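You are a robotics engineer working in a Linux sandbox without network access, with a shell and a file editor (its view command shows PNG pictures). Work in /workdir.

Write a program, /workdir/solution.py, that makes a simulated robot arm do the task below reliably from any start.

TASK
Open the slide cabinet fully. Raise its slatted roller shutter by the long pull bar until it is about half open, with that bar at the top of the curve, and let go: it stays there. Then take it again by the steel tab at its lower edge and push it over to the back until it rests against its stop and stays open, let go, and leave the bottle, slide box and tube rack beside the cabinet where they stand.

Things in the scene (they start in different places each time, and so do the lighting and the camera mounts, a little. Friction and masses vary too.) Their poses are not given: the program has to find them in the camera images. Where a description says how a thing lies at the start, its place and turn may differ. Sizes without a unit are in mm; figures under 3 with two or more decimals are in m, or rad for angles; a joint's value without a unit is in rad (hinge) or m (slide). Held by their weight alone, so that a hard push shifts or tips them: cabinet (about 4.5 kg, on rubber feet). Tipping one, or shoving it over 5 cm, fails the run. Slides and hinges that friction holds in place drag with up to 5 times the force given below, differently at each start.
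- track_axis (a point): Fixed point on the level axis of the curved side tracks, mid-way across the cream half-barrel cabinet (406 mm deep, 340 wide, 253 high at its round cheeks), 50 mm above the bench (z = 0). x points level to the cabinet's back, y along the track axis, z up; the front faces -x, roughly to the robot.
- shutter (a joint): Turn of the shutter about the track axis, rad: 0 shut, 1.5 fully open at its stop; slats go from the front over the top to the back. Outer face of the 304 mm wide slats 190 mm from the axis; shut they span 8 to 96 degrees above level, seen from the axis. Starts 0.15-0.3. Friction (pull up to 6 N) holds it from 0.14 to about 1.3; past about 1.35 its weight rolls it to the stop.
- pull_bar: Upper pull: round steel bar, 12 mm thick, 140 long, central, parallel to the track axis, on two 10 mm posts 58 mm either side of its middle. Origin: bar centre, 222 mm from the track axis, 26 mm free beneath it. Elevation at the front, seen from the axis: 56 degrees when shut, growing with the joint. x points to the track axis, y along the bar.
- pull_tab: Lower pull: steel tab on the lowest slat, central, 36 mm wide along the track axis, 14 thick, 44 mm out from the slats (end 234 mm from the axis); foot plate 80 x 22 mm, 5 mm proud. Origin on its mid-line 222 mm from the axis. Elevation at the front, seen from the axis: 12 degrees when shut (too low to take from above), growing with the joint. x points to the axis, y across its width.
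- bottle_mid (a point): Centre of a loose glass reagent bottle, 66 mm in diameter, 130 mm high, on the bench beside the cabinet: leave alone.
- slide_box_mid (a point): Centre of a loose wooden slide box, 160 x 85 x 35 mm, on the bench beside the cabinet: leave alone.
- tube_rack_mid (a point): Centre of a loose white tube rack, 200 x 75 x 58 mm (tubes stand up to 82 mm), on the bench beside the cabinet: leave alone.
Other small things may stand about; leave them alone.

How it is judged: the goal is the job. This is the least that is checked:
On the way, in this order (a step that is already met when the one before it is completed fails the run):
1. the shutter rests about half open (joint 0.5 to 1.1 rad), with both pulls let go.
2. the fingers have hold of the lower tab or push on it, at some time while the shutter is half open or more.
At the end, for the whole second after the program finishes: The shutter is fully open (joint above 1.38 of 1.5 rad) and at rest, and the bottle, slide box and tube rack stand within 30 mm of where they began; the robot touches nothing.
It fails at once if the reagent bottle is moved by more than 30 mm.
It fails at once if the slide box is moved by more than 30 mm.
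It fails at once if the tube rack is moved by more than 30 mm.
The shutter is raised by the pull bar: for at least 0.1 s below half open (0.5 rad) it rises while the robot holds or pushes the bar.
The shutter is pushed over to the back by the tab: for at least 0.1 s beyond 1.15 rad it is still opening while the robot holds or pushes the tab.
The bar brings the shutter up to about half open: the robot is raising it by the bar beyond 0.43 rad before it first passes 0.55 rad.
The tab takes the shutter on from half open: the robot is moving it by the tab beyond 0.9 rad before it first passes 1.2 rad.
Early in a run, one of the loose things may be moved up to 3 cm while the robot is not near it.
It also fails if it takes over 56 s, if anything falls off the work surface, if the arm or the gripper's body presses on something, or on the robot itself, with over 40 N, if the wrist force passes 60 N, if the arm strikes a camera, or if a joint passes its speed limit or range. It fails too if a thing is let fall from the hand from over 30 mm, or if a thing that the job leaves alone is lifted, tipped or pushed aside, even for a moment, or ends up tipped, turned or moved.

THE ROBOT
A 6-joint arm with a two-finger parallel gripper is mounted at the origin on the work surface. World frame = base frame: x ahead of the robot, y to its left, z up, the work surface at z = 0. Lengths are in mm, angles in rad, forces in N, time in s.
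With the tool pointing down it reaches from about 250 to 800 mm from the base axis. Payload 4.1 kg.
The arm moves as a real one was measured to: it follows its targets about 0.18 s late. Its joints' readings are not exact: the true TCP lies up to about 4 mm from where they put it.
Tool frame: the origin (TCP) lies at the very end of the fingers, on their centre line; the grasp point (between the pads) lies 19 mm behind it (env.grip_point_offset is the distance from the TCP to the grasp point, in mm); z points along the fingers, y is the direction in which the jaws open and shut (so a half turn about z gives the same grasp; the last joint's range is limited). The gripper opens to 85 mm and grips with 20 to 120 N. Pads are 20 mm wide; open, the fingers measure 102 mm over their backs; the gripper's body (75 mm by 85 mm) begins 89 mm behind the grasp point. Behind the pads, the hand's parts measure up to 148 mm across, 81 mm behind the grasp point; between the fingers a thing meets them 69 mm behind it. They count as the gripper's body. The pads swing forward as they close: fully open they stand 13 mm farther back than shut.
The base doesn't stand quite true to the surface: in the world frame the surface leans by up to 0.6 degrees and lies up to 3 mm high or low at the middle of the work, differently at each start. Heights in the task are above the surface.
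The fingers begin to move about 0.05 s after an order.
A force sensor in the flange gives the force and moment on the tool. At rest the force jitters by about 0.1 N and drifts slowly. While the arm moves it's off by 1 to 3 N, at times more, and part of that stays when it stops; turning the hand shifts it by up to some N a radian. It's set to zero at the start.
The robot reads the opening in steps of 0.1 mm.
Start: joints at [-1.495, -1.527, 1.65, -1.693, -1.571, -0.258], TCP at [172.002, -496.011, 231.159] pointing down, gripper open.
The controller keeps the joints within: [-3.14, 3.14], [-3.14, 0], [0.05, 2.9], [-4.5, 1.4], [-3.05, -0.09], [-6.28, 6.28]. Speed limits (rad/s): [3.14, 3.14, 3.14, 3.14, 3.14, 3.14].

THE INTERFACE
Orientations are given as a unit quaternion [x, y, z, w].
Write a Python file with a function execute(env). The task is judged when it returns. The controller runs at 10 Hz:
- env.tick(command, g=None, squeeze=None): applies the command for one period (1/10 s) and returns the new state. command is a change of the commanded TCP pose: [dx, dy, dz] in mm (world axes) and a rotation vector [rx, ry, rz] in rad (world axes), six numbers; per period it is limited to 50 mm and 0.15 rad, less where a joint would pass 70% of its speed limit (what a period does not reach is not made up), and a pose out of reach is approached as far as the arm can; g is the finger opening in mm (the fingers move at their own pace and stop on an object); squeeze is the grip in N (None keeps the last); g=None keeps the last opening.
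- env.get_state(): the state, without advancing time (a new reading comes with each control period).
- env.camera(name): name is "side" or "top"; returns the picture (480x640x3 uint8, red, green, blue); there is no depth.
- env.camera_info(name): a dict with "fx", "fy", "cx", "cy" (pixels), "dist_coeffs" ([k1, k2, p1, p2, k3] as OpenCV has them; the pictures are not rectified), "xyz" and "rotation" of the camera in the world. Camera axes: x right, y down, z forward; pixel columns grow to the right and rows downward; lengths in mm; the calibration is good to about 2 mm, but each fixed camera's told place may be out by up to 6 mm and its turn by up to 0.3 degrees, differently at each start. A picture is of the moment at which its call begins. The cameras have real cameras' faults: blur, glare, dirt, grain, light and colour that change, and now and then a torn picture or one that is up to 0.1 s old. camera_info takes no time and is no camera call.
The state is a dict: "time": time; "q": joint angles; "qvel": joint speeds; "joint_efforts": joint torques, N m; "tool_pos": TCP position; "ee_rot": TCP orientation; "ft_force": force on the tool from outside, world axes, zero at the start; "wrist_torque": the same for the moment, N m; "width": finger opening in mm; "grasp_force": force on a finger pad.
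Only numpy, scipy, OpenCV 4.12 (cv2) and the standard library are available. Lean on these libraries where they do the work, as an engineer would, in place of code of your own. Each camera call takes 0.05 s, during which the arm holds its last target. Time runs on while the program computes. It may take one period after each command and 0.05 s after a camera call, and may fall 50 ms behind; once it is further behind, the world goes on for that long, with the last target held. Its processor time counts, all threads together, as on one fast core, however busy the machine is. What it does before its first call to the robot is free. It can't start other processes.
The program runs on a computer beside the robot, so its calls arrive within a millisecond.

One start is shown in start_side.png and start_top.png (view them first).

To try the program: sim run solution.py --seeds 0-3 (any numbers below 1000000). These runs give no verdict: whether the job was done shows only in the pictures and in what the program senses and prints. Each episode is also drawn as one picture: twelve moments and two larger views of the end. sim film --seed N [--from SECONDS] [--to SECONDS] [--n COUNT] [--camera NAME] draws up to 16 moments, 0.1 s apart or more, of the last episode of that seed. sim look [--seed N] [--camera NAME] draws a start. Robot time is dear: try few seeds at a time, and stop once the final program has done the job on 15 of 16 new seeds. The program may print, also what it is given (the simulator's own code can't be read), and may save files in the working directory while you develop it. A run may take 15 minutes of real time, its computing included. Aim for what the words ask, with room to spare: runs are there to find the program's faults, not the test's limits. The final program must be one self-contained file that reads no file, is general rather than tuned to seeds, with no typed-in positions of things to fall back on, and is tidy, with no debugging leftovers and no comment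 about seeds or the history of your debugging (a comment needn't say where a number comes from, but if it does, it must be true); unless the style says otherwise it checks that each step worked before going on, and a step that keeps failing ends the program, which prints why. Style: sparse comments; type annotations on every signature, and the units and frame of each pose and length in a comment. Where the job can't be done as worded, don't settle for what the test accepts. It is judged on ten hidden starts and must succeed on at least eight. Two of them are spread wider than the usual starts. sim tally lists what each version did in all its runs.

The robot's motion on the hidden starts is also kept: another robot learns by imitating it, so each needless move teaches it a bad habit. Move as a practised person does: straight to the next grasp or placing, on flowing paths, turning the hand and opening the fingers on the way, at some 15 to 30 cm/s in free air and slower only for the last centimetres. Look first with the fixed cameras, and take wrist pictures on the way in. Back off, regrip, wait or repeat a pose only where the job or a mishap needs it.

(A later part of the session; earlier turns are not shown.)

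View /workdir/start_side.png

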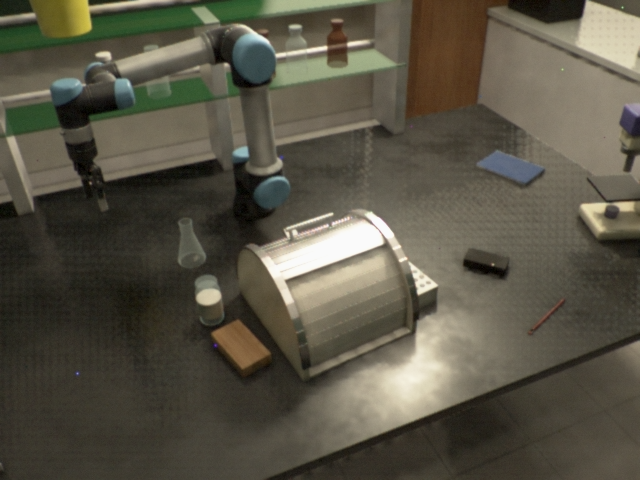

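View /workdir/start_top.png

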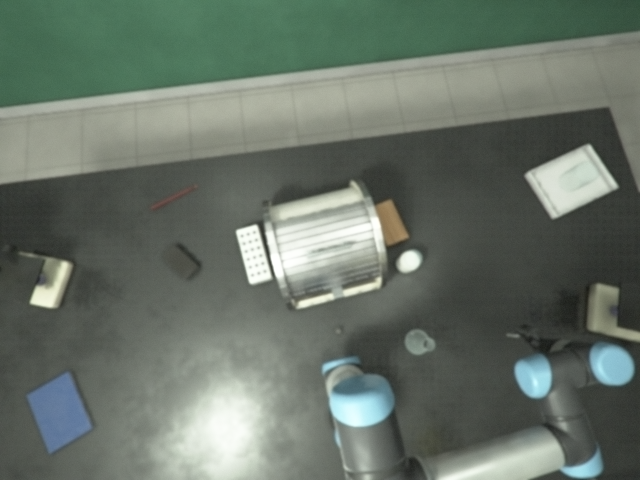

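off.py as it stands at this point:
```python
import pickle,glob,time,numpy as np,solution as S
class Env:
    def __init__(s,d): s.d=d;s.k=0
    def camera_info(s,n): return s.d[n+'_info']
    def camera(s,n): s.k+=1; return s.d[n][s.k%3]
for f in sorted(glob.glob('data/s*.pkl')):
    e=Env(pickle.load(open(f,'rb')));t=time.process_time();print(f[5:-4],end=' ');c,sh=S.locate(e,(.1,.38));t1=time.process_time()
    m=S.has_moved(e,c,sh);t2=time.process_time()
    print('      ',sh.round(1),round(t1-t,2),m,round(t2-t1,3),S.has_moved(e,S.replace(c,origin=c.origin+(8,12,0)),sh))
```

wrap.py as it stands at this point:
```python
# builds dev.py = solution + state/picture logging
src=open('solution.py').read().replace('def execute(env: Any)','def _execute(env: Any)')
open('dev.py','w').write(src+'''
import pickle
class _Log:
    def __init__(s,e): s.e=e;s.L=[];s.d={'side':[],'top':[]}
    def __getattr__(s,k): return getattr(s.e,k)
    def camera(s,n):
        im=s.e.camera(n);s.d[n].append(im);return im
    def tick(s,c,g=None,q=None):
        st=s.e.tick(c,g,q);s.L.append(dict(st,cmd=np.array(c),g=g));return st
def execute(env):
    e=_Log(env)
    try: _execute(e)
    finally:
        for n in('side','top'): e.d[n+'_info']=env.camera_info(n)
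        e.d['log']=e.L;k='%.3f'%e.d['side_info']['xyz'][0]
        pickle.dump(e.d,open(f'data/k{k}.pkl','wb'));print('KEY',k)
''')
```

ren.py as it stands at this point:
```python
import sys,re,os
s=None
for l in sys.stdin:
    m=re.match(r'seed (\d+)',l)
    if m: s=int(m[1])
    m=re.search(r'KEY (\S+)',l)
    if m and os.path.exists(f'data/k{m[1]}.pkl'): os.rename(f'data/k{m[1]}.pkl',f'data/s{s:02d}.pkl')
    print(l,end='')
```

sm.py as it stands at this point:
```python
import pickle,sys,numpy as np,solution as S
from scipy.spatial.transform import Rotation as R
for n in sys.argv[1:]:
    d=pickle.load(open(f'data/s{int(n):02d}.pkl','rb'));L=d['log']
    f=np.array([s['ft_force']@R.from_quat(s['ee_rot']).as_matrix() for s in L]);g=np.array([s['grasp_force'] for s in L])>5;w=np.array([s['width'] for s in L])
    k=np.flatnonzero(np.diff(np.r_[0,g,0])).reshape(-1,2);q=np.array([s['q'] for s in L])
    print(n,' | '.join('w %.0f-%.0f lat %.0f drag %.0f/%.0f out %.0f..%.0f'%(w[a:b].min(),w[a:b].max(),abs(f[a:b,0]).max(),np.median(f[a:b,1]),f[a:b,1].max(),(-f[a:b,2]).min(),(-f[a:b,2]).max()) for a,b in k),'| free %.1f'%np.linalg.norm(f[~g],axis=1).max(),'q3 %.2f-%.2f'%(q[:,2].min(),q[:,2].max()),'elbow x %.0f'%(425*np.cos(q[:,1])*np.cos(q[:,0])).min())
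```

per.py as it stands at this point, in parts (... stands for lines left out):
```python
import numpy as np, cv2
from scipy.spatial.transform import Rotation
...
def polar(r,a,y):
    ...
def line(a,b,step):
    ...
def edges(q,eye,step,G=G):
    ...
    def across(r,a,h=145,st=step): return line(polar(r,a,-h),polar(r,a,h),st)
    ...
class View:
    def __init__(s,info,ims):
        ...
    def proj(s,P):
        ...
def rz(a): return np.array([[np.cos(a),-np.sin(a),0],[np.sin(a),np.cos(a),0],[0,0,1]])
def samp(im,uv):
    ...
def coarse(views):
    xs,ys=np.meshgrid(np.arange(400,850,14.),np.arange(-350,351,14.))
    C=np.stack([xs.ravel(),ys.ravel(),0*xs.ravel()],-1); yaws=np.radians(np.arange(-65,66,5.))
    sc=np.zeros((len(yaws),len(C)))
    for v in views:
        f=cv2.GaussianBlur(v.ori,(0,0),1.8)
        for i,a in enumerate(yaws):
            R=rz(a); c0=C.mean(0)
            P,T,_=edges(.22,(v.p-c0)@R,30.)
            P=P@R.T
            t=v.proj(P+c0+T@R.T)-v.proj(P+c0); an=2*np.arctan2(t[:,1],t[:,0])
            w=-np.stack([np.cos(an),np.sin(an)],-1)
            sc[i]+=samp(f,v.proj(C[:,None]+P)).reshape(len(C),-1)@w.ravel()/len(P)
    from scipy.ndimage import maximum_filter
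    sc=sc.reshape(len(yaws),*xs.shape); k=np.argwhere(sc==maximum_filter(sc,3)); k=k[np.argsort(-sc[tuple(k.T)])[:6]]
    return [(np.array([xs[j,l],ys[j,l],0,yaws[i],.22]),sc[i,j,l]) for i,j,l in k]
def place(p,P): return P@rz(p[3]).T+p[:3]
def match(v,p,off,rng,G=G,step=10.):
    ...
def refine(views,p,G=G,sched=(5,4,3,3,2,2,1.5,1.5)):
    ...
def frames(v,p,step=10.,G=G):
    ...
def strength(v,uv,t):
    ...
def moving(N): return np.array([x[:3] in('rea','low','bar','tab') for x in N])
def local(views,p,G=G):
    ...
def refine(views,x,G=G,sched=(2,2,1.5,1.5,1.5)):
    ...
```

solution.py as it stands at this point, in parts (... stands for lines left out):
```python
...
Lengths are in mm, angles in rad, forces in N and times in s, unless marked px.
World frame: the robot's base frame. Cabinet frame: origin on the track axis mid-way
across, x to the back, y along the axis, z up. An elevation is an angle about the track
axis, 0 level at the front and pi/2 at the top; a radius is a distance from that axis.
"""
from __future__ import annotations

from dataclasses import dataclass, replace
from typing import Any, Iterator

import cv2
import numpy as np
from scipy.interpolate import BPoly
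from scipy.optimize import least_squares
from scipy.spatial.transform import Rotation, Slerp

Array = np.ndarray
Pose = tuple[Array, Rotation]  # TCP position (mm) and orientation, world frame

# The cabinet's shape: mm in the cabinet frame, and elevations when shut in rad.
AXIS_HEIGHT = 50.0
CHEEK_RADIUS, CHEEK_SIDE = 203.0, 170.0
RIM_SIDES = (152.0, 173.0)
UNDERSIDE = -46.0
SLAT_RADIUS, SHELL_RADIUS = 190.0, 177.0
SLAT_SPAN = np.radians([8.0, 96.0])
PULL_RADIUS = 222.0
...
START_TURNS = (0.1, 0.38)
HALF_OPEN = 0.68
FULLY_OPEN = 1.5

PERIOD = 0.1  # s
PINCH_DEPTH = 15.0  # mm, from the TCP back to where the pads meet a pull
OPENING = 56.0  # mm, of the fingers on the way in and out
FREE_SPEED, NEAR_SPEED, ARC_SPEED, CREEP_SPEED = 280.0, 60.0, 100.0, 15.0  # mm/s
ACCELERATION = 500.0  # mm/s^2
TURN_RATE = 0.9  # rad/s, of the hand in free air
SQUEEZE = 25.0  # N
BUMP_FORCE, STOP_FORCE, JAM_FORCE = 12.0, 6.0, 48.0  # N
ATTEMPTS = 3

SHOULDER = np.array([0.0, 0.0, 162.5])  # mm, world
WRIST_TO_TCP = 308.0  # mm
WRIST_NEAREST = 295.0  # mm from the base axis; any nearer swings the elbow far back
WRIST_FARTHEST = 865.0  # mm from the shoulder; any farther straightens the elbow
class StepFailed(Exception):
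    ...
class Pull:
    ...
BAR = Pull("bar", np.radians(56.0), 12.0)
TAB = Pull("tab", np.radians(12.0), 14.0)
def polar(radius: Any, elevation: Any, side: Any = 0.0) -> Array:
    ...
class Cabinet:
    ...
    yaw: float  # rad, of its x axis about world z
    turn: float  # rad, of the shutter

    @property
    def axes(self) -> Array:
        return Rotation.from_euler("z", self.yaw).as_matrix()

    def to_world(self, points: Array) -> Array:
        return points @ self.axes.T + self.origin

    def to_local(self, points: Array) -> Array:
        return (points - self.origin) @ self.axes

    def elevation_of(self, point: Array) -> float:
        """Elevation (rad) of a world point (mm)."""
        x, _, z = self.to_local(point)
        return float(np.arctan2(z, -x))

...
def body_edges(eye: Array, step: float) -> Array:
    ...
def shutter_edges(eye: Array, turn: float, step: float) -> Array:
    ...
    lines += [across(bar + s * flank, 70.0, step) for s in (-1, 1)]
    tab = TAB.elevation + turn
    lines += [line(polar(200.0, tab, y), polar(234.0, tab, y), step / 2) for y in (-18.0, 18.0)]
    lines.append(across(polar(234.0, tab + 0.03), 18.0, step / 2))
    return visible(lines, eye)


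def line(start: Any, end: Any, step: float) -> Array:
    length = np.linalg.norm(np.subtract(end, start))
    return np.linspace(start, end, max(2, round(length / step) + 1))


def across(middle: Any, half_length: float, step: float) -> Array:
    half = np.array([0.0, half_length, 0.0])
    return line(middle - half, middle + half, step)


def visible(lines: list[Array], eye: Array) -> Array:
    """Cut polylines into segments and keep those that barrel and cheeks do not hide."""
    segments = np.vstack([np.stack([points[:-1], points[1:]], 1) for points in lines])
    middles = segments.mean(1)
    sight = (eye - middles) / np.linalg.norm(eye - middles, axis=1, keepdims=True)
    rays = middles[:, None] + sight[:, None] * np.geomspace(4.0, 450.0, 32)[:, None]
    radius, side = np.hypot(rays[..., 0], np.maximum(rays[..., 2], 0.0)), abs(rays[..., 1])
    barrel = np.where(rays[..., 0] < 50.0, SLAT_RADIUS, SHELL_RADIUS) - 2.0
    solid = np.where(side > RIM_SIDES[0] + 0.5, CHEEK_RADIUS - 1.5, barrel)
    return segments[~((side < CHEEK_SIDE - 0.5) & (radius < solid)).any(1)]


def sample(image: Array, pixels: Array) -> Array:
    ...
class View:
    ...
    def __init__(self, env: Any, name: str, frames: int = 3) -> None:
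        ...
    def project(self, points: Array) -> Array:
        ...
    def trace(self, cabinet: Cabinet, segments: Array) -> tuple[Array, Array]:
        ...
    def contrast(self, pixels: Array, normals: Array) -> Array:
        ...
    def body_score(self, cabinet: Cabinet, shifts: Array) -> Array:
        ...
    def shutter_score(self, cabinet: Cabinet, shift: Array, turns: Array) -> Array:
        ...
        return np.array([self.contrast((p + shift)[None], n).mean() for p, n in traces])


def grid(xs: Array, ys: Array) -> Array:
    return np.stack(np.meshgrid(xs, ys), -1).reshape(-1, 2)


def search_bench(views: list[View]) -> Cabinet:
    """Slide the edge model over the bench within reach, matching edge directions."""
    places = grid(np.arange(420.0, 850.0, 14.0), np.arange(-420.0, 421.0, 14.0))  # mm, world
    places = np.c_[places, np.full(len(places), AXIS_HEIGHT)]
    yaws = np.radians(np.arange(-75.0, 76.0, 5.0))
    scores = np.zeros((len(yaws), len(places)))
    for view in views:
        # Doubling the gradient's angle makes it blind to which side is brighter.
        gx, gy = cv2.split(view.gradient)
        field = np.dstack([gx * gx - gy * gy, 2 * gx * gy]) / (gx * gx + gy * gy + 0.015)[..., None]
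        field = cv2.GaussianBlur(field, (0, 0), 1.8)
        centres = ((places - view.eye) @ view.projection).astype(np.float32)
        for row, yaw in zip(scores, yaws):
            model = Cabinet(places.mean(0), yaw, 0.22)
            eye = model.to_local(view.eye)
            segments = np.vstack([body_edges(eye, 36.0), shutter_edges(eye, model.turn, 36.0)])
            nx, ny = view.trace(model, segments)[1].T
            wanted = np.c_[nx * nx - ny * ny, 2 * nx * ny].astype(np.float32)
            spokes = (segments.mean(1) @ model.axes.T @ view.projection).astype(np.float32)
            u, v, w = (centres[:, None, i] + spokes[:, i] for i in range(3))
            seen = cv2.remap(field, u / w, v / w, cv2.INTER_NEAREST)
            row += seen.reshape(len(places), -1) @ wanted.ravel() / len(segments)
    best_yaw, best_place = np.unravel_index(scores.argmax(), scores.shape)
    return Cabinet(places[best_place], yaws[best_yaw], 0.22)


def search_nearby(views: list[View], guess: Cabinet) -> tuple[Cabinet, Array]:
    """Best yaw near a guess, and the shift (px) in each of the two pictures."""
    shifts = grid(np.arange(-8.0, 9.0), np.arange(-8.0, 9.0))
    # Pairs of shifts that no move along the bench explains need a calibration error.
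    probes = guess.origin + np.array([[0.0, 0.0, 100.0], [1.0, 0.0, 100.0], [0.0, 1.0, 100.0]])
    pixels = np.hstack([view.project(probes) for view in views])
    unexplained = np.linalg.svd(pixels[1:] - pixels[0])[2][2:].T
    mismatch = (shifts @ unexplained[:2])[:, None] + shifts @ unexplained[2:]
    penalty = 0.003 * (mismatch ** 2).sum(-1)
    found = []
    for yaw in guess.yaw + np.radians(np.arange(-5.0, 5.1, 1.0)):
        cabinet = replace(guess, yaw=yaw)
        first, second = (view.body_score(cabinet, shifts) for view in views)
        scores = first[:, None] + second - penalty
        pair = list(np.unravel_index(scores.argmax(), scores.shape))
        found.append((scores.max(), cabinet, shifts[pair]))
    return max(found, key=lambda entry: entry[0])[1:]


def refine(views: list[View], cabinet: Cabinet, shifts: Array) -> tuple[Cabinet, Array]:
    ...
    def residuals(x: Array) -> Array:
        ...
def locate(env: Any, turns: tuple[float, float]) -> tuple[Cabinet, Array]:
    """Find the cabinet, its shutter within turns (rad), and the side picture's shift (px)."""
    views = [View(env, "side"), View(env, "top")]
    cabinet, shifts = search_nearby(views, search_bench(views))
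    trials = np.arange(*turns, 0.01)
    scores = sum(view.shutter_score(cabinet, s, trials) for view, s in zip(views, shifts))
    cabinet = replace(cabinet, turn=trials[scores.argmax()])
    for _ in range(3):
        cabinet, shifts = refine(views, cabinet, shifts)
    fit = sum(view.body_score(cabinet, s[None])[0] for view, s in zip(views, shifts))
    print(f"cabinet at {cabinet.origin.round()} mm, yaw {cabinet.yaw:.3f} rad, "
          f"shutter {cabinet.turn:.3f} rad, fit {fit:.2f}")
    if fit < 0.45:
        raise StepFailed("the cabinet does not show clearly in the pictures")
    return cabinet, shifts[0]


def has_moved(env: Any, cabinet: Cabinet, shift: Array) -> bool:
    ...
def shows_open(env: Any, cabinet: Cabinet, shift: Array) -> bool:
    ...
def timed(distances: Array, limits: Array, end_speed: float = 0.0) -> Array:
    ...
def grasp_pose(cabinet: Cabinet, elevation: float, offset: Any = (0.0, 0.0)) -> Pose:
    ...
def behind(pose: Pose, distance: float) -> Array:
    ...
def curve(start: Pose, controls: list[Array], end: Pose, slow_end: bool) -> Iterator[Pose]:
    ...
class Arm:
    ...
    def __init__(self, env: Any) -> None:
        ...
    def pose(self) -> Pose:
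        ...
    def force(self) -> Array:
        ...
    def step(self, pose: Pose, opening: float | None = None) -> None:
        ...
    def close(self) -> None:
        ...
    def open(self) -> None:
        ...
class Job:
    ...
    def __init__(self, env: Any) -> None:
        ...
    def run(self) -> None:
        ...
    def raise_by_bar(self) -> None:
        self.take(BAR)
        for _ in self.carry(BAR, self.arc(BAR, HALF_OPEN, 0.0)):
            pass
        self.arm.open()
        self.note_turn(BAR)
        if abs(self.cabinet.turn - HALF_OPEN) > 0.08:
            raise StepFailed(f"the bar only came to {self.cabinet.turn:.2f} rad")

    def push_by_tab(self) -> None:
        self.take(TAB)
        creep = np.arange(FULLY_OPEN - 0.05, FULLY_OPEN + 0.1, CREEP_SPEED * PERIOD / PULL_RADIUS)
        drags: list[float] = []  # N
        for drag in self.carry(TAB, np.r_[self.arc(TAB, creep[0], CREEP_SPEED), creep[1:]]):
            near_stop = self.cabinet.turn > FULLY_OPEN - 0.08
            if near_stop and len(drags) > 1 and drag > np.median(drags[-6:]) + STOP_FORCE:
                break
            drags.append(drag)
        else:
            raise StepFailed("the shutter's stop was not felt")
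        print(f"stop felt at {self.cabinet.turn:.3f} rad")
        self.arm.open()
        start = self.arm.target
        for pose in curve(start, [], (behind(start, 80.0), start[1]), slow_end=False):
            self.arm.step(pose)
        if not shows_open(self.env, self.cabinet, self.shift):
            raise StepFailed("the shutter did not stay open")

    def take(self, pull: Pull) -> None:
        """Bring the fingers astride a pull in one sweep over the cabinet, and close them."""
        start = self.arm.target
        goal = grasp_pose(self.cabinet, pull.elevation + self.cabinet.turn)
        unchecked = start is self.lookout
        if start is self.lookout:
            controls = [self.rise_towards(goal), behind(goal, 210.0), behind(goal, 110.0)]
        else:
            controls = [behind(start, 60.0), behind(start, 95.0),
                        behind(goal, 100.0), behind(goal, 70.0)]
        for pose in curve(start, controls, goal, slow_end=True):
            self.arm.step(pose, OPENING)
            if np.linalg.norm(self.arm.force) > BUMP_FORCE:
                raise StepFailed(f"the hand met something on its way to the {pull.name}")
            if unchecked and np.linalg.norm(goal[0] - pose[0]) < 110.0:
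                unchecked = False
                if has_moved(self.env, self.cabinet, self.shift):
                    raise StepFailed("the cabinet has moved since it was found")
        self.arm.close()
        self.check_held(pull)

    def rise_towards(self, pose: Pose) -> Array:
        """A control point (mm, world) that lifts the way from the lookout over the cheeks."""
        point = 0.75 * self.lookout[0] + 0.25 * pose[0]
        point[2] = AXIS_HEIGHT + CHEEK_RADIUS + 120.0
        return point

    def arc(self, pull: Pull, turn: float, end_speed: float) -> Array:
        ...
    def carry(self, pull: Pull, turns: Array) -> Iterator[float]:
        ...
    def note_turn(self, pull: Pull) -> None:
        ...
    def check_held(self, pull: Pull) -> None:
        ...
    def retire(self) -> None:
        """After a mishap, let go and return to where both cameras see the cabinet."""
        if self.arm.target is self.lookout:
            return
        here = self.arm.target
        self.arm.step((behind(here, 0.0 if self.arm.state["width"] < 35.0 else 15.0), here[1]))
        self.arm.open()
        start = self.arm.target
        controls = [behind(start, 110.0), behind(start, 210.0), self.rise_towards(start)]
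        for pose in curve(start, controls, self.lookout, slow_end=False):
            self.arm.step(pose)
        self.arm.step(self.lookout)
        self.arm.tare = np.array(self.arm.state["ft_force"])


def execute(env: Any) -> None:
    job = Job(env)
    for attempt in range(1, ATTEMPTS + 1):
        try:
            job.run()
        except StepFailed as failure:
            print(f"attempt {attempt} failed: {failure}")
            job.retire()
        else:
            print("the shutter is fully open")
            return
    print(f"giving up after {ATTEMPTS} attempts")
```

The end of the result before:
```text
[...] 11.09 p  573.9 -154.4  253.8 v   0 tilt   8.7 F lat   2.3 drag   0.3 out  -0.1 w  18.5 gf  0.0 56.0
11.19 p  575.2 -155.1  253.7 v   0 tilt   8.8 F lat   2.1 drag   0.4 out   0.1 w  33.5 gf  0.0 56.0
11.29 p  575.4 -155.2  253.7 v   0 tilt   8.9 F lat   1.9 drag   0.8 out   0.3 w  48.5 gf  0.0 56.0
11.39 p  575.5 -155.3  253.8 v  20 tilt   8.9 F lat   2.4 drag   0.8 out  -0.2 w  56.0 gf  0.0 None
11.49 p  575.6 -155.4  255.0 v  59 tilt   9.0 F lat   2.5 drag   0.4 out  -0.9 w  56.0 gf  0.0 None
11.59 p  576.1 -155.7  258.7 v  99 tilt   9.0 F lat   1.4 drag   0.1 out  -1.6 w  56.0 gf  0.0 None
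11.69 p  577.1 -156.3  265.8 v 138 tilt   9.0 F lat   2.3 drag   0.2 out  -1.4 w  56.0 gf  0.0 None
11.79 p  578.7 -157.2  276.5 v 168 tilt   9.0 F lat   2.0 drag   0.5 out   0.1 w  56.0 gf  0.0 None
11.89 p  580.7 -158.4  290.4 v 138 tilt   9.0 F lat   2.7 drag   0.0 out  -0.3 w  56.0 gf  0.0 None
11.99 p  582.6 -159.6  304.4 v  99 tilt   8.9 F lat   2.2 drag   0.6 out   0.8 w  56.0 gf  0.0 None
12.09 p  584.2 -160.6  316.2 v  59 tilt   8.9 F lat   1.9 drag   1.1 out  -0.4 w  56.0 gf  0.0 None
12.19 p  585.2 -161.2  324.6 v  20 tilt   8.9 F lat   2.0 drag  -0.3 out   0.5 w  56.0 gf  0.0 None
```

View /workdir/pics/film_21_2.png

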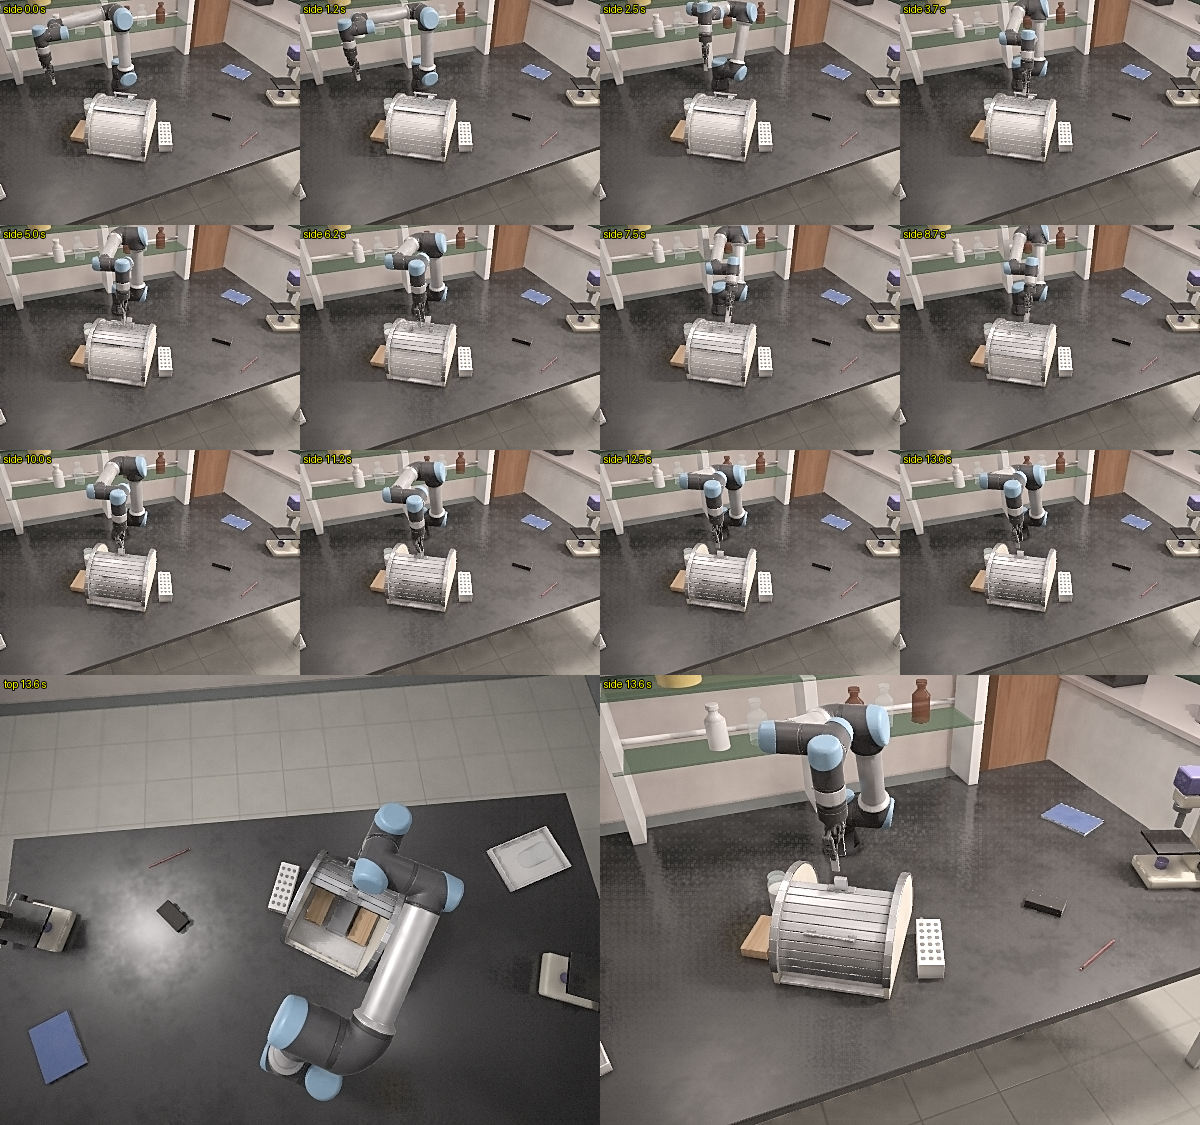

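```bash
cd /workdir; python3 - <<'E'
s=open('solution.py').read()
def rep(a,b):
    global s
    assert s.count(a)==1,a
    s=s.replace(a,b)
rep('''        start = self.arm.target
        for pose in curve(start, [], (behind(start, 80.0), start[1]), slow_end=False):
            self.arm.step(pose)
''','''        start = self.arm.target
        clear = grasp_pose(self.cabinet, TAB.elevation + FULLY_OPEN - 0.2, (70.0, 0.0))
        for pose in curve(start, [behind(start, 60.0)], clear, slow_end=False):
            self.arm.step(pose)
''')
rep('865.0','850.0')
rep('''        for pose in curve(start, controls, goal, slow_end=True):
            self.arm.step(pose, OPENING)
            if np.linalg.norm(self.arm.force) > BUMP_FORCE:
''','''        recent = deque([self.arm.force], maxlen=4)  # the sensor drifts as the hand turns
        for pose in curve(start, controls, goal, slow_end=True):
            self.arm.step(pose, OPENING)
            recent.append(self.arm.force)
            if np.linalg.norm(recent[-1] - recent[0]) > BUMP_FORCE:
''')
rep('from dataclasses','from collections import deque\nfrom dataclasses')
rep('''        unchecked = start is self.lookout
        if start is self.lookout:
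''','''        second_look_due = start is self.lookout
        if start is self.lookout:
''')
rep('''if unchecked and np.linalg.norm(goal[0] - pose[0]) < 110.0:
                unchecked = False''','''if second_look_due and np.linalg.norm(goal[0] - pose[0]) < 110.0:
                second_look_due = False''')
s=s[:s.index('        here = self.arm.target\n')]+'''        self.arm.open()
        start = self.arm.target
        way_up = behind(start, 70.0)
        over = np.r_[0.8 * way_up[:2], way_up[2] + 60.0]
        for pose in curve(start, [way_up, way_up, over, self.rise_towards(start)],
                          self.lookout, slow_end=False):
            self.arm.step(pose)
        for _ in range(5):
            self.arm.step(self.lookout)
        self.lookout = self.arm.target = self.arm.pose

'''+s[s.index('\ndef execute'):]
rep('''                raise StepFailed(f"the hand met something''','''                self.arm.step((behind(self.arm.pose, 5.0), self.arm.pose[1]))
                raise StepFailed(f"the hand met something''')
open('solution.py','w').write(s)
E
cat > ik.py <<'E'
import numpy as np,solution as S,io,contextlib,sys
from scipy.spatial.transform import Rotation as R
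src=open('kin.py').read();exec(src[:src.index('v=View')])
def ik(q,p,M):
    for _ in range(8):
        F=fk(q);T=F[-1];x=T[:3,3]+T[:3,:3]@off
        e=np.r_[p-x,300*R.from_matrix(M@(T[:3,:3]@Rt).T).as_rotvec()]
        if np.linalg.norm(e)<.05:break
        Z=[np.eye(4)]+F[:-1];J=np.array([np.r_[np.cross(z[:3,2],x-z[:3,3]),300*z[:3,2]] for z in Z]).T
        q=q+np.linalg.solve(J.T@J+np.eye(6)*20,J.T@e)
    return q,np.linalg.norm(e)
class Env:
    def __init__(e,c): e.c=c;e.p=s['tool_pos'].copy();e.r=R.from_quat(s['ee_rot']);e.Q=[s['q']];e.w=85;e.err=0;e.clr=1e3;e.mx=np.zeros(2)
    def get_state(e):
        el=e.c.elevation_of(e.p-e.r.apply([0,0,15]));f=e.c.axes@[-15,0,0] if el>1.71 and e.w<20 else np.zeros(3)
        return dict(tool_pos=e.p.copy(),ee_rot=e.r.as_quat(),ft_force=f,width=e.w)
    def tick(e,c,g=None,q=None):
        e.p=e.p+c[:3];e.r=R.from_rotvec(c[3:])*e.r
        if g is not None:e.w=max(g,12)
        q,er=ik(e.Q[-1],e.p,e.r.as_matrix());e.Q.append(q);e.err=max(e.err,er)
        e.mx=np.maximum(e.mx,[np.linalg.norm(c[:3]),np.linalg.norm(c[3:])])
        for sx in(-1,1):
          for sy in(-1,1):
            l=e.c.to_local(e.p+e.r.apply([10*sx,sy*(e.w/2+7),0]));r=np.hypot(l[0],l[2]);ay=abs(l[1])
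            e.clr=min(e.clr,np.hypot(max(r-203,0),max(abs(ay-162)-11,0)),r-190 if ay<160 else 1e3)
        return e.get_state()
S.has_moved=lambda*a:False
fail=len(sys.argv)>1
for dist,b in((510,0),(560,-20),(560,25),(640,0),(720,-20),(720,22),(770,0)):
  for dy in(-50,-25,0,25,50):
    c=S.Cabinet(np.array([dist*np.cos(np.radians(b)),dist*np.sin(np.radians(b)),50]),np.radians(b+dy),.15)
    S.locate=lambda*a:(c,np.zeros(2));n=[0]
    def so(*a): n[0]+=1;return not fail or n[0]>1
    S.shows_open=so
    e=Env(c);o=io.StringIO()
    with contextlib.redirect_stdout(o):S.execute(e)
    Q=np.array(e.Q);print(dist,b,dy,'T',len(Q)/10,'q3 %.2f %.2f'%(Q[:,2].min(),Q[:,2].max()),'q5 %.2f %.2f'%(Q[:,4].min(),Q[:,4].max()),'spd %.2f'%(abs(np.diff(Q,axis=0)).max()/.314),'elb %.0f'%(425*np.cos(Q[:,1])*np.cos(Q[:,0])).min(),'err %.1f clr %.0f'%(e.err,e.clr),e.mx.round(2),o.getvalue().split('\n')[-2])
E
python3 ik.py; python3 ik.py f | awk 'NR%3==0'
```

```text
Traceback (most recent call last):
  File "/workdir/ik.py", line 3, in <module>
    src=open('kin.py').read();exec(src[:src.index('v=View')])
                              ~~~~^^^^^^^^^^^^^^^^^^^^^^^^^^^
  File "<string>", line 11, in <module>
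KeyError: 'state'
Traceback (most recent call last):
  File "/workdir/ik.py", line 3, in <module>
    src=open('kin.py').read();exec(src[:src.index('v=View')])
                              ~~~~^^^^^^^^^^^^^^^^^^^^^^^^^^^
  File "<string>", line 11, in <module>
KeyError: 'state'
```

```bash
cd /workdir; sed -i 's/s00.pkl/s01.pkl/' kin.py; python3 ik.py; python3 ik.py f | awk 'NR%3==0'
```

```text
[ -0.65092762  -0.2767519  208.40158142] [[ 0.  1. -0.]
 [-1.  0. -0.]
 [-0.  0.  1.]]
510 0 -50 T 11.4 q3 1.43 2.19 q5 -2.21 -1.46 spd 0.61 elb -215 err 0.0 clr 17 [27.32  0.09] the shutter is fully open
510 0 -25 T 11.0 q3 1.37 2.30 q5 -1.74 -1.38 spd 0.55 elb -241 err 0.0 clr 11 [27.85  0.09] the shutter is fully open
510 0 0 T 10.8 q3 1.36 2.25 q5 -1.60 -1.28 spd 0.41 elb -216 err 0.0 clr 6 [27.81  0.08] the shutter is fully open
510 0 25 T 10.7 q3 1.38 2.25 q5 -1.65 -1.08 spd 0.43 elb -150 err 0.0 clr 11 [27.85  0.09] the shutter is fully open
510 0 50 T 10.8 q3 1.44 2.08 q5 -1.69 -0.94 spd 0.45 elb -79 err 0.0 clr 17 [27.69  0.09] the shutter is fully open
560 -20 -50 T 11.1 q3 1.28 2.10 q5 -2.20 -1.50 spd 0.58 elb -130 err 0.0 clr 17 [27.81  0.09] the shutter is fully open
560 -20 -25 T 10.8 q3 1.22 2.41 q5 -1.87 -1.43 spd 0.55 elb -197 err 0.0 clr 17 [27.65  0.09] the shutter is fully open
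560 -20 0 T 10.5 q3 1.20 2.31 q5 -1.60 -1.32 spd 0.48 elb -156 err 0.0 clr 11 [27.92  0.09] the shutter is fully open
560 -20 25 T 10.5 q3 1.22 2.34 q5 -1.65 -0.90 spd 0.44 elb -82 err 0.0 clr 17 [27.39  0.09] the shutter is fully open
560 -20 50 T 10.4 q3 1.29 2.02 q5 -1.69 -0.91 spd 0.41 elb -32 err 0.0 clr 17 [27.48  0.09] the shutter is fully open
560 25 -50 T 11.9 q3 1.28 2.10 q5 -2.20 -1.42 spd 0.61 elb -264 err 0.0 clr 17 [27.92  0.09] the shutter is fully open
560 25 -25 T 11.8 q3 1.22 2.41 q5 -1.87 -1.34 spd 0.52 elb -270 err 0.0 clr 17 [27.4   0.09] the shutter is fully open
560 25 0 T 11.5 q3 1.20 2.31 q5 -1.60 -1.26 spd 0.48 elb -243 err 0.0 clr 11 [27.71  0.09] the shutter is fully open
560 25 25 T 11.5 q3 1.22 2.34 q5 -1.65 -0.90 spd 0.44 elb -198 err 0.0 clr 17 [27.73  0.09] the shutter is fully open
560 25 50 T 11.5 q3 1.29 2.02 q5 -1.69 -0.91 spd 0.41 elb -88 err 0.0 clr 17 [27.65  0.09] the shutter is fully open
640 0 -50 T 11.6 q3 0.99 1.94 q5 -2.19 -1.49 spd 0.50 elb -144 err 0.0 clr 17 [27.42  0.09] the shutter is fully open
640 0 -25 T 11.4 q3 0.90 2.26 q5 -1.86 -1.42 spd 0.53 elb -156 err 0.0 clr 17 [27.6   0.09] the shutter is fully open
640 0 0 T 11.2 q3 0.87 2.38 q5 -1.60 -1.28 spd 0.58 elb -173 err 0.0 clr 17 [27.87  0.09] the shutter is fully open
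640 0 25 T 11.1 q3 0.91 2.23 q5 -1.65 -0.94 spd 0.51 elb -101 err 0.0 clr 17 [27.72  0.09] the shutter is fully open
640 0 50 T 11.1 q3 1.00 1.89 q5 -1.69 -0.89 spd 0.34 elb -19 err 0.0 clr 17 [27.43  0.09] the shutter is fully open
720 -20 -50 T 11.2 q3 0.66 1.75 q5 -2.17 -1.51 spd 0.53 elb -50 err 0.0 clr 16 [27.26  0.09] the shutter is fully open
720 -20 -25 T 10.9 q3 0.69 2.08 q5 -1.86 -1.46 spd 0.67 elb -62 err 0.0 clr 15 [27.67  0.09] the shutter is fully open
720 -20 0 T 10.7 q3 0.70 2.21 q5 -1.58 -1.35 spd 0.70 elb -72 err 0.0 clr 15 [27.98  0.09] the shutter is fully open
720 -20 25 T 10.6 q3 0.69 2.07 q5 -1.60 -0.98 spd 0.65 elb -29 err 0.0 clr 15 [27.8   0.09] the shutter is fully open
720 -20 50 T 10.6 q3 0.67 1.71 q5 -1.64 -0.89 spd 0.50 elb 1 err 0.0 clr 16 [27.47  0.09] the shutter is fully open
720 22 -50 T 12.2 q3 0.66 1.82 q5 -2.17 -1.47 spd 0.53 elb -185 err 0.0 clr 16 [27.43  0.09] the shutter is fully open
720 22 -25 T 12.0 q3 0.69 2.08 q5 -1.86 -1.41 spd 0.67 elb -182 err 0.0 clr 15 [27.59  0.09] the shutter is fully open
720 22 0 T 11.8 q3 0.70 2.21 q5 -1.58 -1.33 spd 0.70 elb -152 err 0.0 clr 15 [27.95  0.09] the shutter is fully open
720 22 25 T 11.7 q3 0.69 2.07 q5 -1.60 -0.98 spd 0.65 elb -95 err 0.0 clr 15 [27.9   0.09] the shutter is fully open
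720 22 50 T 11.8 q3 0.67 1.71 q5 -1.64 -0.89 spd 0.50 elb -45 err 0.0 clr 16 [27.48  0.09] the shutter is fully open
770 0 -50 T 11.5 q3 0.76 1.67 q5 -2.17 -1.50 spd 0.48 elb -84 err 0.0 clr 8 [27.91  0.09] the shutter is fully open
770 0 -25 T 11.5 q3 0.76 1.96 q5 -1.86 -1.45 spd 0.63 elb -87 err 0.0 clr 9 [27.38  0.09] the shutter is fully open
770 0 0 T 11.3 q3 0.74 2.09 q5 -1.57 -1.36 spd 0.69 elb -66 err 0.0 clr 9 [27.7   0.09] the shutter is fully open
770 0 25 T 11.2 q3 0.76 1.96 q5 -1.57 -1.00 spd 0.63 elb -25 err 0.0 clr 9 [27.73  0.09] the shutter is fully open
770 0 50 T 11.1 q3 0.75 1.65 q5 -1.57 -0.89 spd 0.46 elb -3 err 0.0 clr 8 [27.88  0.09] the shutter is fully open
 [-0.  0.  1.]]
510 0 0 T 25.2 q3 1.36 2.25 q5 -1.60 -1.28 spd 0.41 elb -216 err 0.0 clr 6 [27.81  0.08] the shutter is fully open
560 -20 -50 T 25.6 q3 1.25 2.10 q5 -2.20 -1.50 spd 0.58 elb -130 err 0.0 clr 17 [27.81  0.09] the shutter is fully open
560 -20 25 T 24.1 q3 1.22 2.34 q5 -1.65 -0.90 spd 0.44 elb -82 err 0.0 clr 17 [27.62  0.09] the shutter is fully open
560 25 -25 T 27.9 q3 1.22 2.41 q5 -1.87 -1.34 spd 0.52 elb -270 err 0.0 clr 17 [27.4   0.09] the shutter is fully open
560 25 50 T 27.2 q3 1.25 2.02 q5 -1.69 -0.91 spd 0.41 elb -121 err 0.0 clr 17 [27.71  0.09] the shutter is fully open
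640 0 0 T 26.2 q3 0.87 2.38 q5 -1.60 -1.28 spd 0.58 elb -173 err 0.0 clr 17 [27.87  0.09] the shutter is fully open
720 -20 -50 T 26.0 q3 0.66 1.75 q5 -2.17 -1.51 spd 0.53 elb -50 err 0.0 clr 16 [27.43  0.09] the shutter is fully open
720 -20 25 T 24.6 q3 0.69 2.07 q5 -1.60 -0.98 spd 0.65 elb -29 err 0.0 clr 15 [27.8   0.09] the shutter is fully open
720 22 -25 T 28.6 q3 0.69 2.08 q5 -1.86 -1.41 spd 0.67 elb -182 err 0.0 clr 15 [27.72  0.09] the shutter is fully open
720 22 50 T 28.2 q3 0.67 1.71 q5 -1.64 -0.89 spd 0.50 elb -76 err 0.0 clr 16 [27.49  0.09] the shutter is fully open
770 0 0 T 26.7 q3 0.71 2.09 q5 -1.57 -1.36 spd 0.69 elb -66 err 0.0 clr 9 [27.83  0.09] the shutter is fully open
```

```bash
cd /workdir; python3 - <<'E'
s=open('solution.py').read()
def rep(a,b):
    global s
    assert s.count(a)==1,a
    s=s.replace(a,b)
rep('TURN_RATE = 0.9','TURN_RATE = 0.65')
rep('''        """A control point (mm, world) that lifts the way from the lookout over the cheeks."""
        point = 0.75 * self.lookout[0] + 0.25 * pose[0]
        point[2] = AXIS_HEIGHT + CHEEK_RADIUS + 120.0
        return point
''','''        """A control point (mm, world) bending the way round the base and over the cheeks."""
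        heading = (0.7 * self.lookout[0] + 0.3 * pose[0])[:2]
        return np.r_[640.0 * heading / np.linalg.norm(heading), AXIS_HEIGHT + CHEEK_RADIUS + 130.0]
''')
open('solution.py','w').write(s)
s=open('ik.py').read()
s=s.replace("'elb %.0f'%(425*np.cos(Q[:,1])*np.cos(Q[:,0])).min()","'elb %.0f @%d'%((E:=425*np.cos(Q[:,1])*np.cos(Q[:,0])-138*np.maximum(np.sin(Q[:,0]),0)).min(),E.argmin()),'cheek %.0f'%e.ch")
s=s.replace("e.clr=1e3;","e.clr=1e3;e.ch=1e3;").replace("            e.clr=min(","            e.ch=min(e.ch,np.hypot(max(r-203,0),max(abs(ay-162)-11,0)))\n            e.clr=min(")
open('ik.py','w').write(s)
E
python3 ik.py | cut -c1-110
```

```text
[ -0.65092762  -0.2767519  208.40158142] [[ 0.  1. -0.]
 [-1.  0. -0.]
 [-0.  0.  1.]]
510 0 -50 T 11.9 q3 1.42 2.19 q5 -2.21 -1.48 spd 0.51 elb -180 @24 cheek 107 err 0.0 clr 17 [27.89  0.06] the 
510 0 -25 T 11.4 q3 1.37 2.30 q5 -1.74 -1.40 spd 0.45 elb -228 @66 cheek 127 err 0.0 clr 11 [27.67  0.06] the 
510 0 0 T 11.0 q3 1.36 2.25 q5 -1.60 -1.29 spd 0.39 elb -214 @26 cheek 141 err 0.0 clr 6 [27.98  0.06] the shu
510 0 25 T 11.1 q3 1.38 2.25 q5 -1.65 -1.08 spd 0.37 elb -151 @61 cheek 141 err 0.0 clr 11 [27.65  0.06] the s
510 0 50 T 11.3 q3 1.37 2.08 q5 -1.69 -0.94 spd 0.34 elb -79 @60 cheek 141 err 0.0 clr 17 [27.94  0.06] the sh
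560 -20 -50 T 12.1 q3 1.28 2.10 q5 -2.20 -1.50 spd 0.44 elb -100 @27 cheek 103 err 0.0 clr 17 [27.44  0.06] th
560 -20 -25 T 11.5 q3 1.22 2.41 q5 -1.87 -1.44 spd 0.46 elb -197 @66 cheek 117 err 0.0 clr 17 [27.8   0.06] th
560 -20 0 T 10.8 q3 1.20 2.31 q5 -1.60 -1.32 spd 0.38 elb -156 @60 cheek 135 err 0.0 clr 11 [27.86  0.06] the 
560 -20 25 T 11.0 q3 1.23 2.34 q5 -1.65 -0.90 spd 0.34 elb -83 @58 cheek 141 err 0.0 clr 17 [27.39  0.06] the 
560 -20 50 T 10.9 q3 1.29 2.02 q5 -1.69 -0.91 spd 0.30 elb -31 @56 cheek 141 err 0.0 clr 17 [27.47  0.06] the 
560 25 -50 T 12.5 q3 1.28 2.10 q5 -2.20 -1.45 spd 0.45 elb -216 @26 cheek 115 err 0.0 clr 17 [27.47  0.06] the
560 25 -25 T 12.3 q3 1.22 2.41 q5 -1.87 -1.37 spd 0.40 elb -247 @74 cheek 138 err 0.0 clr 17 [27.65  0.06] the
560 25 0 T 11.9 q3 1.20 2.31 q5 -1.60 -1.26 spd 0.38 elb -234 @71 cheek 141 err 0.0 clr 11 [27.31  0.06] the s
560 25 25 T 12.1 q3 1.23 2.34 q5 -1.65 -0.90 spd 0.34 elb -198 @72 cheek 141 err 0.0 clr 17 [27.35  0.06] the 
560 25 50 T 12.0 q3 1.29 2.02 q5 -1.69 -0.91 spd 0.30 elb -71 @70 cheek 141 err 0.0 clr 17 [27.79  0.06] the s
640 0 -50 T 12.1 q3 0.99 1.94 q5 -2.19 -1.49 spd 0.43 elb -96 @23 cheek 112 err 0.0 clr 17 [27.41  0.06] the s
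640 0 -25 T 11.9 q3 0.91 2.26 q5 -1.86 -1.43 spd 0.40 elb -126 @24 cheek 136 err 0.0 clr 17 [27.5   0.06] the 
640 0 0 T 11.7 q3 0.88 2.38 q5 -1.60 -1.28 spd 0.44 elb -174 @68 cheek 141 err 0.0 clr 17 [27.79  0.06] the sh
640 0 25 T 11.6 q3 0.91 2.23 q5 -1.65 -0.94 spd 0.39 elb -101 @67 cheek 141 err 0.0 clr 17 [27.66  0.06] the s
640 0 50 T 11.6 q3 1.00 1.89 q5 -1.69 -0.89 spd 0.25 elb -5 @67 cheek 141 err 0.0 clr 17 [27.36  0.06] the shu
720 -20 -50 T 11.9 q3 0.66 1.75 q5 -2.17 -1.51 spd 0.40 elb -17 @21 cheek 113 err 0.0 clr 16 [27.94  0.06] the
720 -20 -25 T 11.3 q3 0.69 2.08 q5 -1.86 -1.46 spd 0.54 elb -38 @21 cheek 135 err 0.0 clr 15 [27.69  0.06] the
720 -20 0 T 11.0 q3 0.70 2.21 q5 -1.58 -1.35 spd 0.58 elb -72 @63 cheek 141 err 0.0 clr 15 [27.52  0.06] the s
720 -20 25 T 10.9 q3 0.69 2.07 q5 -1.60 -0.98 spd 0.53 elb -29 @62 cheek 141 err 0.0 clr 15 [27.33  0.06] the 
720 -20 50 T 10.9 q3 0.67 1.71 q5 -1.64 -0.89 spd 0.38 elb 1 @0 cheek 141 err 0.0 clr 16 [27.9   0.06] the shu
720 22 -50 T 12.6 q3 0.66 1.75 q5 -2.17 -1.48 spd 0.40 elb -114 @25 cheek 120 err 0.0 clr 16 [27.45  0.06] the
720 22 -25 T 12.3 q3 0.69 2.08 q5 -1.86 -1.42 spd 0.54 elb -125 @26 cheek 141 err 0.0 clr 15 [27.63  0.06] the
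720 22 0 T 12.2 q3 0.70 2.21 q5 -1.58 -1.33 spd 0.58 elb -106 @28 cheek 141 err 0.0 clr 15 [27.37  0.06] the s
720 22 25 T 12.1 q3 0.69 2.07 q5 -1.60 -0.98 spd 0.53 elb -52 @74 cheek 141 err 0.0 clr 15 [27.51  0.06] the s
720 22 50 T 12.2 q3 0.67 1.71 q5 -1.64 -0.89 spd 0.38 elb 1 @0 cheek 141 err 0.0 clr 16 [27.37  0.06] the shut
770 0 -50 T 11.8 q3 0.76 1.65 q5 -2.17 -1.50 spd 0.39 elb -34 @20 cheek 121 err 0.0 clr 8 [27.61  0.06] the sh
770 0 -25 T 11.6 q3 0.76 1.96 q5 -1.86 -1.45 spd 0.53 elb -45 @22 cheek 141 err 0.0 clr 9 [27.79  0.06] the sh
770 0 0 T 11.5 q3 0.74 2.09 q5 -1.57 -1.36 spd 0.59 elb -37 @68 cheek 141 err 0.0 clr 9 [27.41  0.06] the shut
770 0 25 T 11.4 q3 0.76 1.96 q5 -1.57 -1.00 spd 0.53 elb -2 @67 cheek 141 err 0.0 clr 9 [27.44  0.06] the shut
770 0 50 T 11.4 q3 0.75 1.65 q5 -1.57 -0.89 spd 0.36 elb 1 @0 cheek 141 err 0.0 clr 8 [27.36  0.06] the shutte
```

```bash
cd /workdir; python3 - <<'E'
s=open('solution.py').read()
def rep(a,b):
    global s
    assert s.count(a)==1,a
    s=s.replace(a,b)
rep('''def search_bench(views: list[View]) -> Cabinet:
    """Slide the edge model over the bench within reach, matching edge directions."""
    places = grid(np.arange(420.0, 850.0, 14.0), np.arange(-420.0, 421.0, 14.0))  # mm, world
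    places = np.c_[places, np.full(len(places), AXIS_HEIGHT)]
''','''def search_bench(views: list[View]) -> list[Cabinet]:
    """Likely poses, from sliding the edge model over the bench and matching edge directions."""
    xs, ys = np.arange(420.0, 850.0, 14.0), np.arange(-420.0, 421.0, 14.0)  # mm, world
    places = np.c_[grid(xs, ys), np.full(len(xs) * len(ys), AXIS_HEIGHT)]
''')
rep("Cabinet(places.mean(0), yaw, 0.22)","Cabinet(places.mean(0), yaw, turn)")
rep("    scores = np.zeros((len(yaws), len(places)))\n","    turn = float(np.mean(START_TURNS))\n    scores = np.zeros((len(yaws), len(places)))\n")
rep("shutter_edges(eye, model.turn, 36.0)","shutter_edges(eye, turn, 36.0)")
rep('''    best_yaw, best_place = np.unravel_index(scores.argmax(), scores.shape)
    return Cabinet(places[best_place], yaws[best_yaw], 0.22)
''','''    crests = maximum_filter(scores.reshape(len(yaws), len(ys), len(xs)), 3).reshape(scores.shape)
    peaks = np.argwhere((scores == crests) & (scores >= 0.7 * scores.max()))
    peaks = sorted(peaks, key=lambda peak: -scores[tuple(peak)])[:4]
    return [Cabinet(places[j], yaws[i], turn) for i, j in peaks]
''')
rep('''guess: Cabinet) -> tuple[Cabinet, Array]:
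    """Best yaw near a guess, and the shift (px) in each of the two pictures."""''','''guess: Cabinet) -> tuple[float, Cabinet, Array]:
    """Best match near a guess: its score, its yaw, and its shift (px) in both pictures."""''')
rep("key=lambda entry: entry[0])[1:]","key=itemgetter(0))")
rep("    cabinet, shifts = search_nearby(views, search_bench(views))\n","    matches = [search_nearby(views, guess) for guess in search_bench(views)]\n    _, cabinet, shifts = max(matches, key=itemgetter(0))\n")
rep("from typing","from operator import itemgetter\nfrom typing")
rep("from scipy.optimize","from scipy.ndimage import maximum_filter\nfrom scipy.optimize")
rep('''def line(start: Any, end: Any, step: float) -> Array:
''','''def line(start: Any, end: Any, step: float) -> Array:
    """Points about a step apart on a straight line; all mm, cabinet frame."""
''')
rep('''def across(middle: Any, half_length: float, step: float) -> Array:
''','''def across(middle: Any, half_length: float, step: float) -> Array:
    """A line parallel to the track axis; all mm, cabinet frame."""
''')
rep('''and keep those that barrel and cheeks do not hide."""''','''and keep those seen from the eye; mm, cabinet frame."""''')
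rep('''    def to_world(self, points: Array) -> Array:
''','''    def to_world(self, points: Array) -> Array:
        """Cabinet-frame points to the world frame, mm."""
''')
rep('''    def to_local(self, points: Array) -> Array:
''','''    def to_local(self, points: Array) -> Array:
        """World points to the cabinet frame, mm."""
''')
open('solution.py','w').write(s)
E
OMP_NUM_THREADS=1 python3 off.py | paste - - | cut -c1-130
python3 wrap.py; cp dev.py fault.py; cat >> fault.py <<'E'
_loc=locate;_n=[0]
def locate(env,turns):
    c,s=_loc(env,turns);_n[0]+=1
    if _n[0]==1: c=replace(c,origin=c.origin+c.axes@[0,42,0])
    return c,s
def has_moved(*a): return False
E
sim run fault.py --seeds 11 | python3 ren.py
```

```text
s00 cabinet at [637. -96.  51.] mm, yaw 0.017 rad, shutter 0.286 rad, fit 1.16	       [ 0.  -2.1] 0.52 False 0.014 True
s01 cabinet at [656. 163.  50.] mm, yaw 0.663 rad, shutter 0.210 rad, fit 1.00	       [-1.   0.8] 0.52 False 0.018 True
s02 cabinet at [ 548. -138.   50.] mm, yaw -0.546 rad, shutter 0.250 rad, fit 1.22	       [1.2 3.6] 0.48 False 0.015 True
s03 cabinet at [ 594. -133.   50.] mm, yaw -0.411 rad, shutter 0.161 rad, fit 1.22	       [1.9 2.6] 0.51 False 0.016 True
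s04 cabinet at [636.   0.  51.] mm, yaw -0.291 rad, shutter 0.262 rad, fit 1.09	       [-0.1 -0.6] 0.48 False 0.014 True
s05 cabinet at [667. -17.  51.] mm, yaw -0.268 rad, shutter 0.178 rad, fit 1.10	       [0.2 0.4] 0.5 False 0.016 True
s06 cabinet at [678. -61.  52.] mm, yaw 0.004 rad, shutter 0.311 rad, fit 1.12	       [1.2 2.1] 0.51 False 0.014 True
s07 cabinet at [635. 229.  53.] mm, yaw -0.254 rad, shutter 0.193 rad, fit 1.03	       [ 1.5 -0.4] 0.5 False 0.015 True
s08 cabinet at [595. 174.  52.] mm, yaw 0.574 rad, shutter 0.291 rad, fit 1.13	       [-0.6 -0.4] 0.49 False 0.012 True
s09 cabinet at [708.  50.  49.] mm, yaw 0.761 rad, shutter 0.268 rad, fit 0.95	       [-0.1 -1.5] 0.46 False 0.015 False
s10 cabinet at [ 640. -128.   52.] mm, yaw -0.485 rad, shutter 0.248 rad, fit 0.98	       [ 1.1 -0.5] 0.53 False 0.016 True
s11 cabinet at [619.  12.  50.] mm, yaw 0.079 rad, shutter 0.179 rad, fit 0.82	       [0.2 0.7] 0.51 False 0.026 True
s12 cabinet at [660. 240.  52.] mm, yaw 0.191 rad, shutter 0.199 rad, fit 1.18	       [-1.4  0.1] 0.5 False 0.014 True
s13 cabinet at [656. 221.  51.] mm, yaw -0.319 rad, shutter 0.180 rad, fit 0.99	       [-1.1 -2.1] 0.53 False 0.014 True
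s14 cabinet at [ 675. -155.   52.] mm, yaw -0.184 rad, shutter 0.244 rad, fit 0.93	       [-1.6  2. ] 0.55 False 0.019 True
s15 cabinet at [618. 203.  49.] mm, yaw -0.291 rad, shutter 0.234 rad, fit 1.10	       [1.2 0.6] 0.52 False 0.016 True
seed 11: ran (23.81 s, 0.36 s of it while the program computed)
  peaks (forces smoothed over 0.04 s; joint_speed as a share of its limit): {'wrist_N': 16.57, 'joint_speed': 0.42}
  printed:
    cabinet at [619.  12.  50.] mm, yaw 0.079 rad, shutter 0.179 rad, fit 0.82
    attempt 1 failed: the tab is not between the pads (opening 0.0 mm)
    cabinet at [620.  12.  51.] mm, yaw 0.082 rad, shutter 0.677 rad, fit 0.81
    stop felt at 1.530 rad
    the shutter is fully open
    KEY 1768.751
seed 11 drawn, picture: /workdir/pics/film_22_11.png
1 run
```

```bash
cd /workdir; sim run dev.py --seeds 100-107 | python3 ren.py | grep -v -e printed -e KEY | sed 's/(forces.*limit)//'; python3 sm.py 10{0..7}
```

```text
seed 100: ran (15.49 s, 0.29 s of it while the program computed)
  peaks : {'wrist_N': 29.94, 'joint_speed': 0.44}
    cabinet at [686.  24.  50.] mm, yaw 0.075 rad, shutter 0.316 rad, fit 1.09
    stop felt at 1.553 rad
    the shutter is fully open
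seed 101: ran (14.72 s, 0.32 s of it while the program computed)
  peaks : {'wrist_N': 14.46, 'joint_speed': 0.42}
    cabinet at [676. -79.  51.] mm, yaw 0.018 rad, shutter 0.205 rad, fit 1.06
    stop felt at 1.511 rad
    the shutter is fully open
seed 102: ran (14.63 s, 0.33 s of it while the program computed)
  peaks : {'wrist_N': 18.64, 'joint_speed': 0.34}
    cabinet at [577.  78.  50.] mm, yaw 0.282 rad, shutter 0.250 rad, fit 1.03
    stop felt at 1.501 rad
    the shutter is fully open
seed 103: ran (15.17 s, 0.27 s of it while the program computed)
  peaks : {'wrist_N': 23.21, 'joint_speed': 0.41}
    cabinet at [668. -40.  51.] mm, yaw 0.090 rad, shutter 0.284 rad, fit 1.01
    stop felt at 1.548 rad
    the shutter is fully open
seed 104: ran (15.61 s, 0.21 s of it while the program computed)
  peaks : {'wrist_N': 29.24, 'joint_speed': 0.45}
    cabinet at [695.  73.  50.] mm, yaw -0.196 rad, shutter 0.230 rad, fit 1.08
    stop felt at 1.546 rad
    the shutter is fully open
seed 105: ran (15.12 s, 0.23 s of it while the program computed)
  peaks : {'wrist_N': 18.47, 'joint_speed': 0.42}
    cabinet at [636. 219.  53.] mm, yaw 0.276 rad, shutter 0.228 rad, fit 0.79
    stop felt at 1.489 rad
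    the shutter is fully open
seed 106: ran (14.68 s, 0.18 s of it while the program computed)
  peaks : {'wrist_N': 19.45, 'joint_speed': 0.39}
    cabinet at [649. -97.  49.] mm, yaw -0.319 rad, shutter 0.303 rad, fit 1.05
    stop felt at 1.523 rad
    the shutter is fully open
seed 107: ran (15.34 s, 0.24 s of it while the program computed)
  peaks : {'wrist_N': 28.69, 'joint_speed': 0.47}
    cabinet at [709.  -1.  50.] mm, yaw -0.024 rad, shutter 0.238 rad, fit 1.11
    stop felt at 1.540 rad
    the shutter is fully open
seed 100 drawn, picture: /workdir/pics/film_30_100.png
seed 101 drawn, picture: /workdir/pics/film_30_101.png
seed 102 drawn, picture: /workdir/pics/film_30_102.png
seed 103 drawn, picture: /workdir/pics/film_30_103.png
seed 104 drawn, picture: /workdir/pics/film_30_104.png
seed 105 drawn, picture: /workdir/pics/film_30_105.png
seed 106 drawn, picture: /workdir/pics/film_30_106.png
seed 107 drawn, picture: /workdir/pics/film_30_107.png
8 run
100 w 9-9 lat 2 drag 8/9 out 7..16 | w 12-12 lat 3 drag 5/23 out 4..17 | free 11.2 q3 0.74-2.28 elbow x -119
101 w 9-9 lat 4 drag 5/7 out 2..8 | w 12-12 lat 4 drag 1/7 out -4..12 | free 4.8 q3 0.71-2.28 elbow x -108
102 w 9-9 lat 3 drag 7/9 out -4..9 | w 13-14 lat 2 drag 4/17 out -8..12 | free 9.0 q3 1.11-2.34 elbow x -200
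103 w 9-9 lat 2 drag 6/10 out 8..17 | w 12-12 lat 5 drag 3/18 out 7..17 | free 12.9 q3 0.71-2.30 elbow x -121
104 w 9-9 lat 6 drag 7/9 out 6..12 | w 12-12 lat 5 drag 4/21 out 6..16 | free 10.3 q3 0.73-2.20 elbow x -77
105 w 10-10 lat 5 drag 8/11 out -11..10 | w 13-13 lat 5 drag 7/13 out -15..20 | free 13.2 q3 0.73-2.31 elbow x -142
106 w 9-9 lat 2 drag 4/6 out 5..8 | w 12-12 lat 3 drag -1/13 out 0..12 | free 5.3 q3 0.71-2.33 elbow x -137
107 w 9-9 lat 2 drag 7/9 out 7..14 | w 12-12 lat 3 drag 5/21 out 4..16 | free 10.6 q3 0.70-2.23 elbow x -92
```

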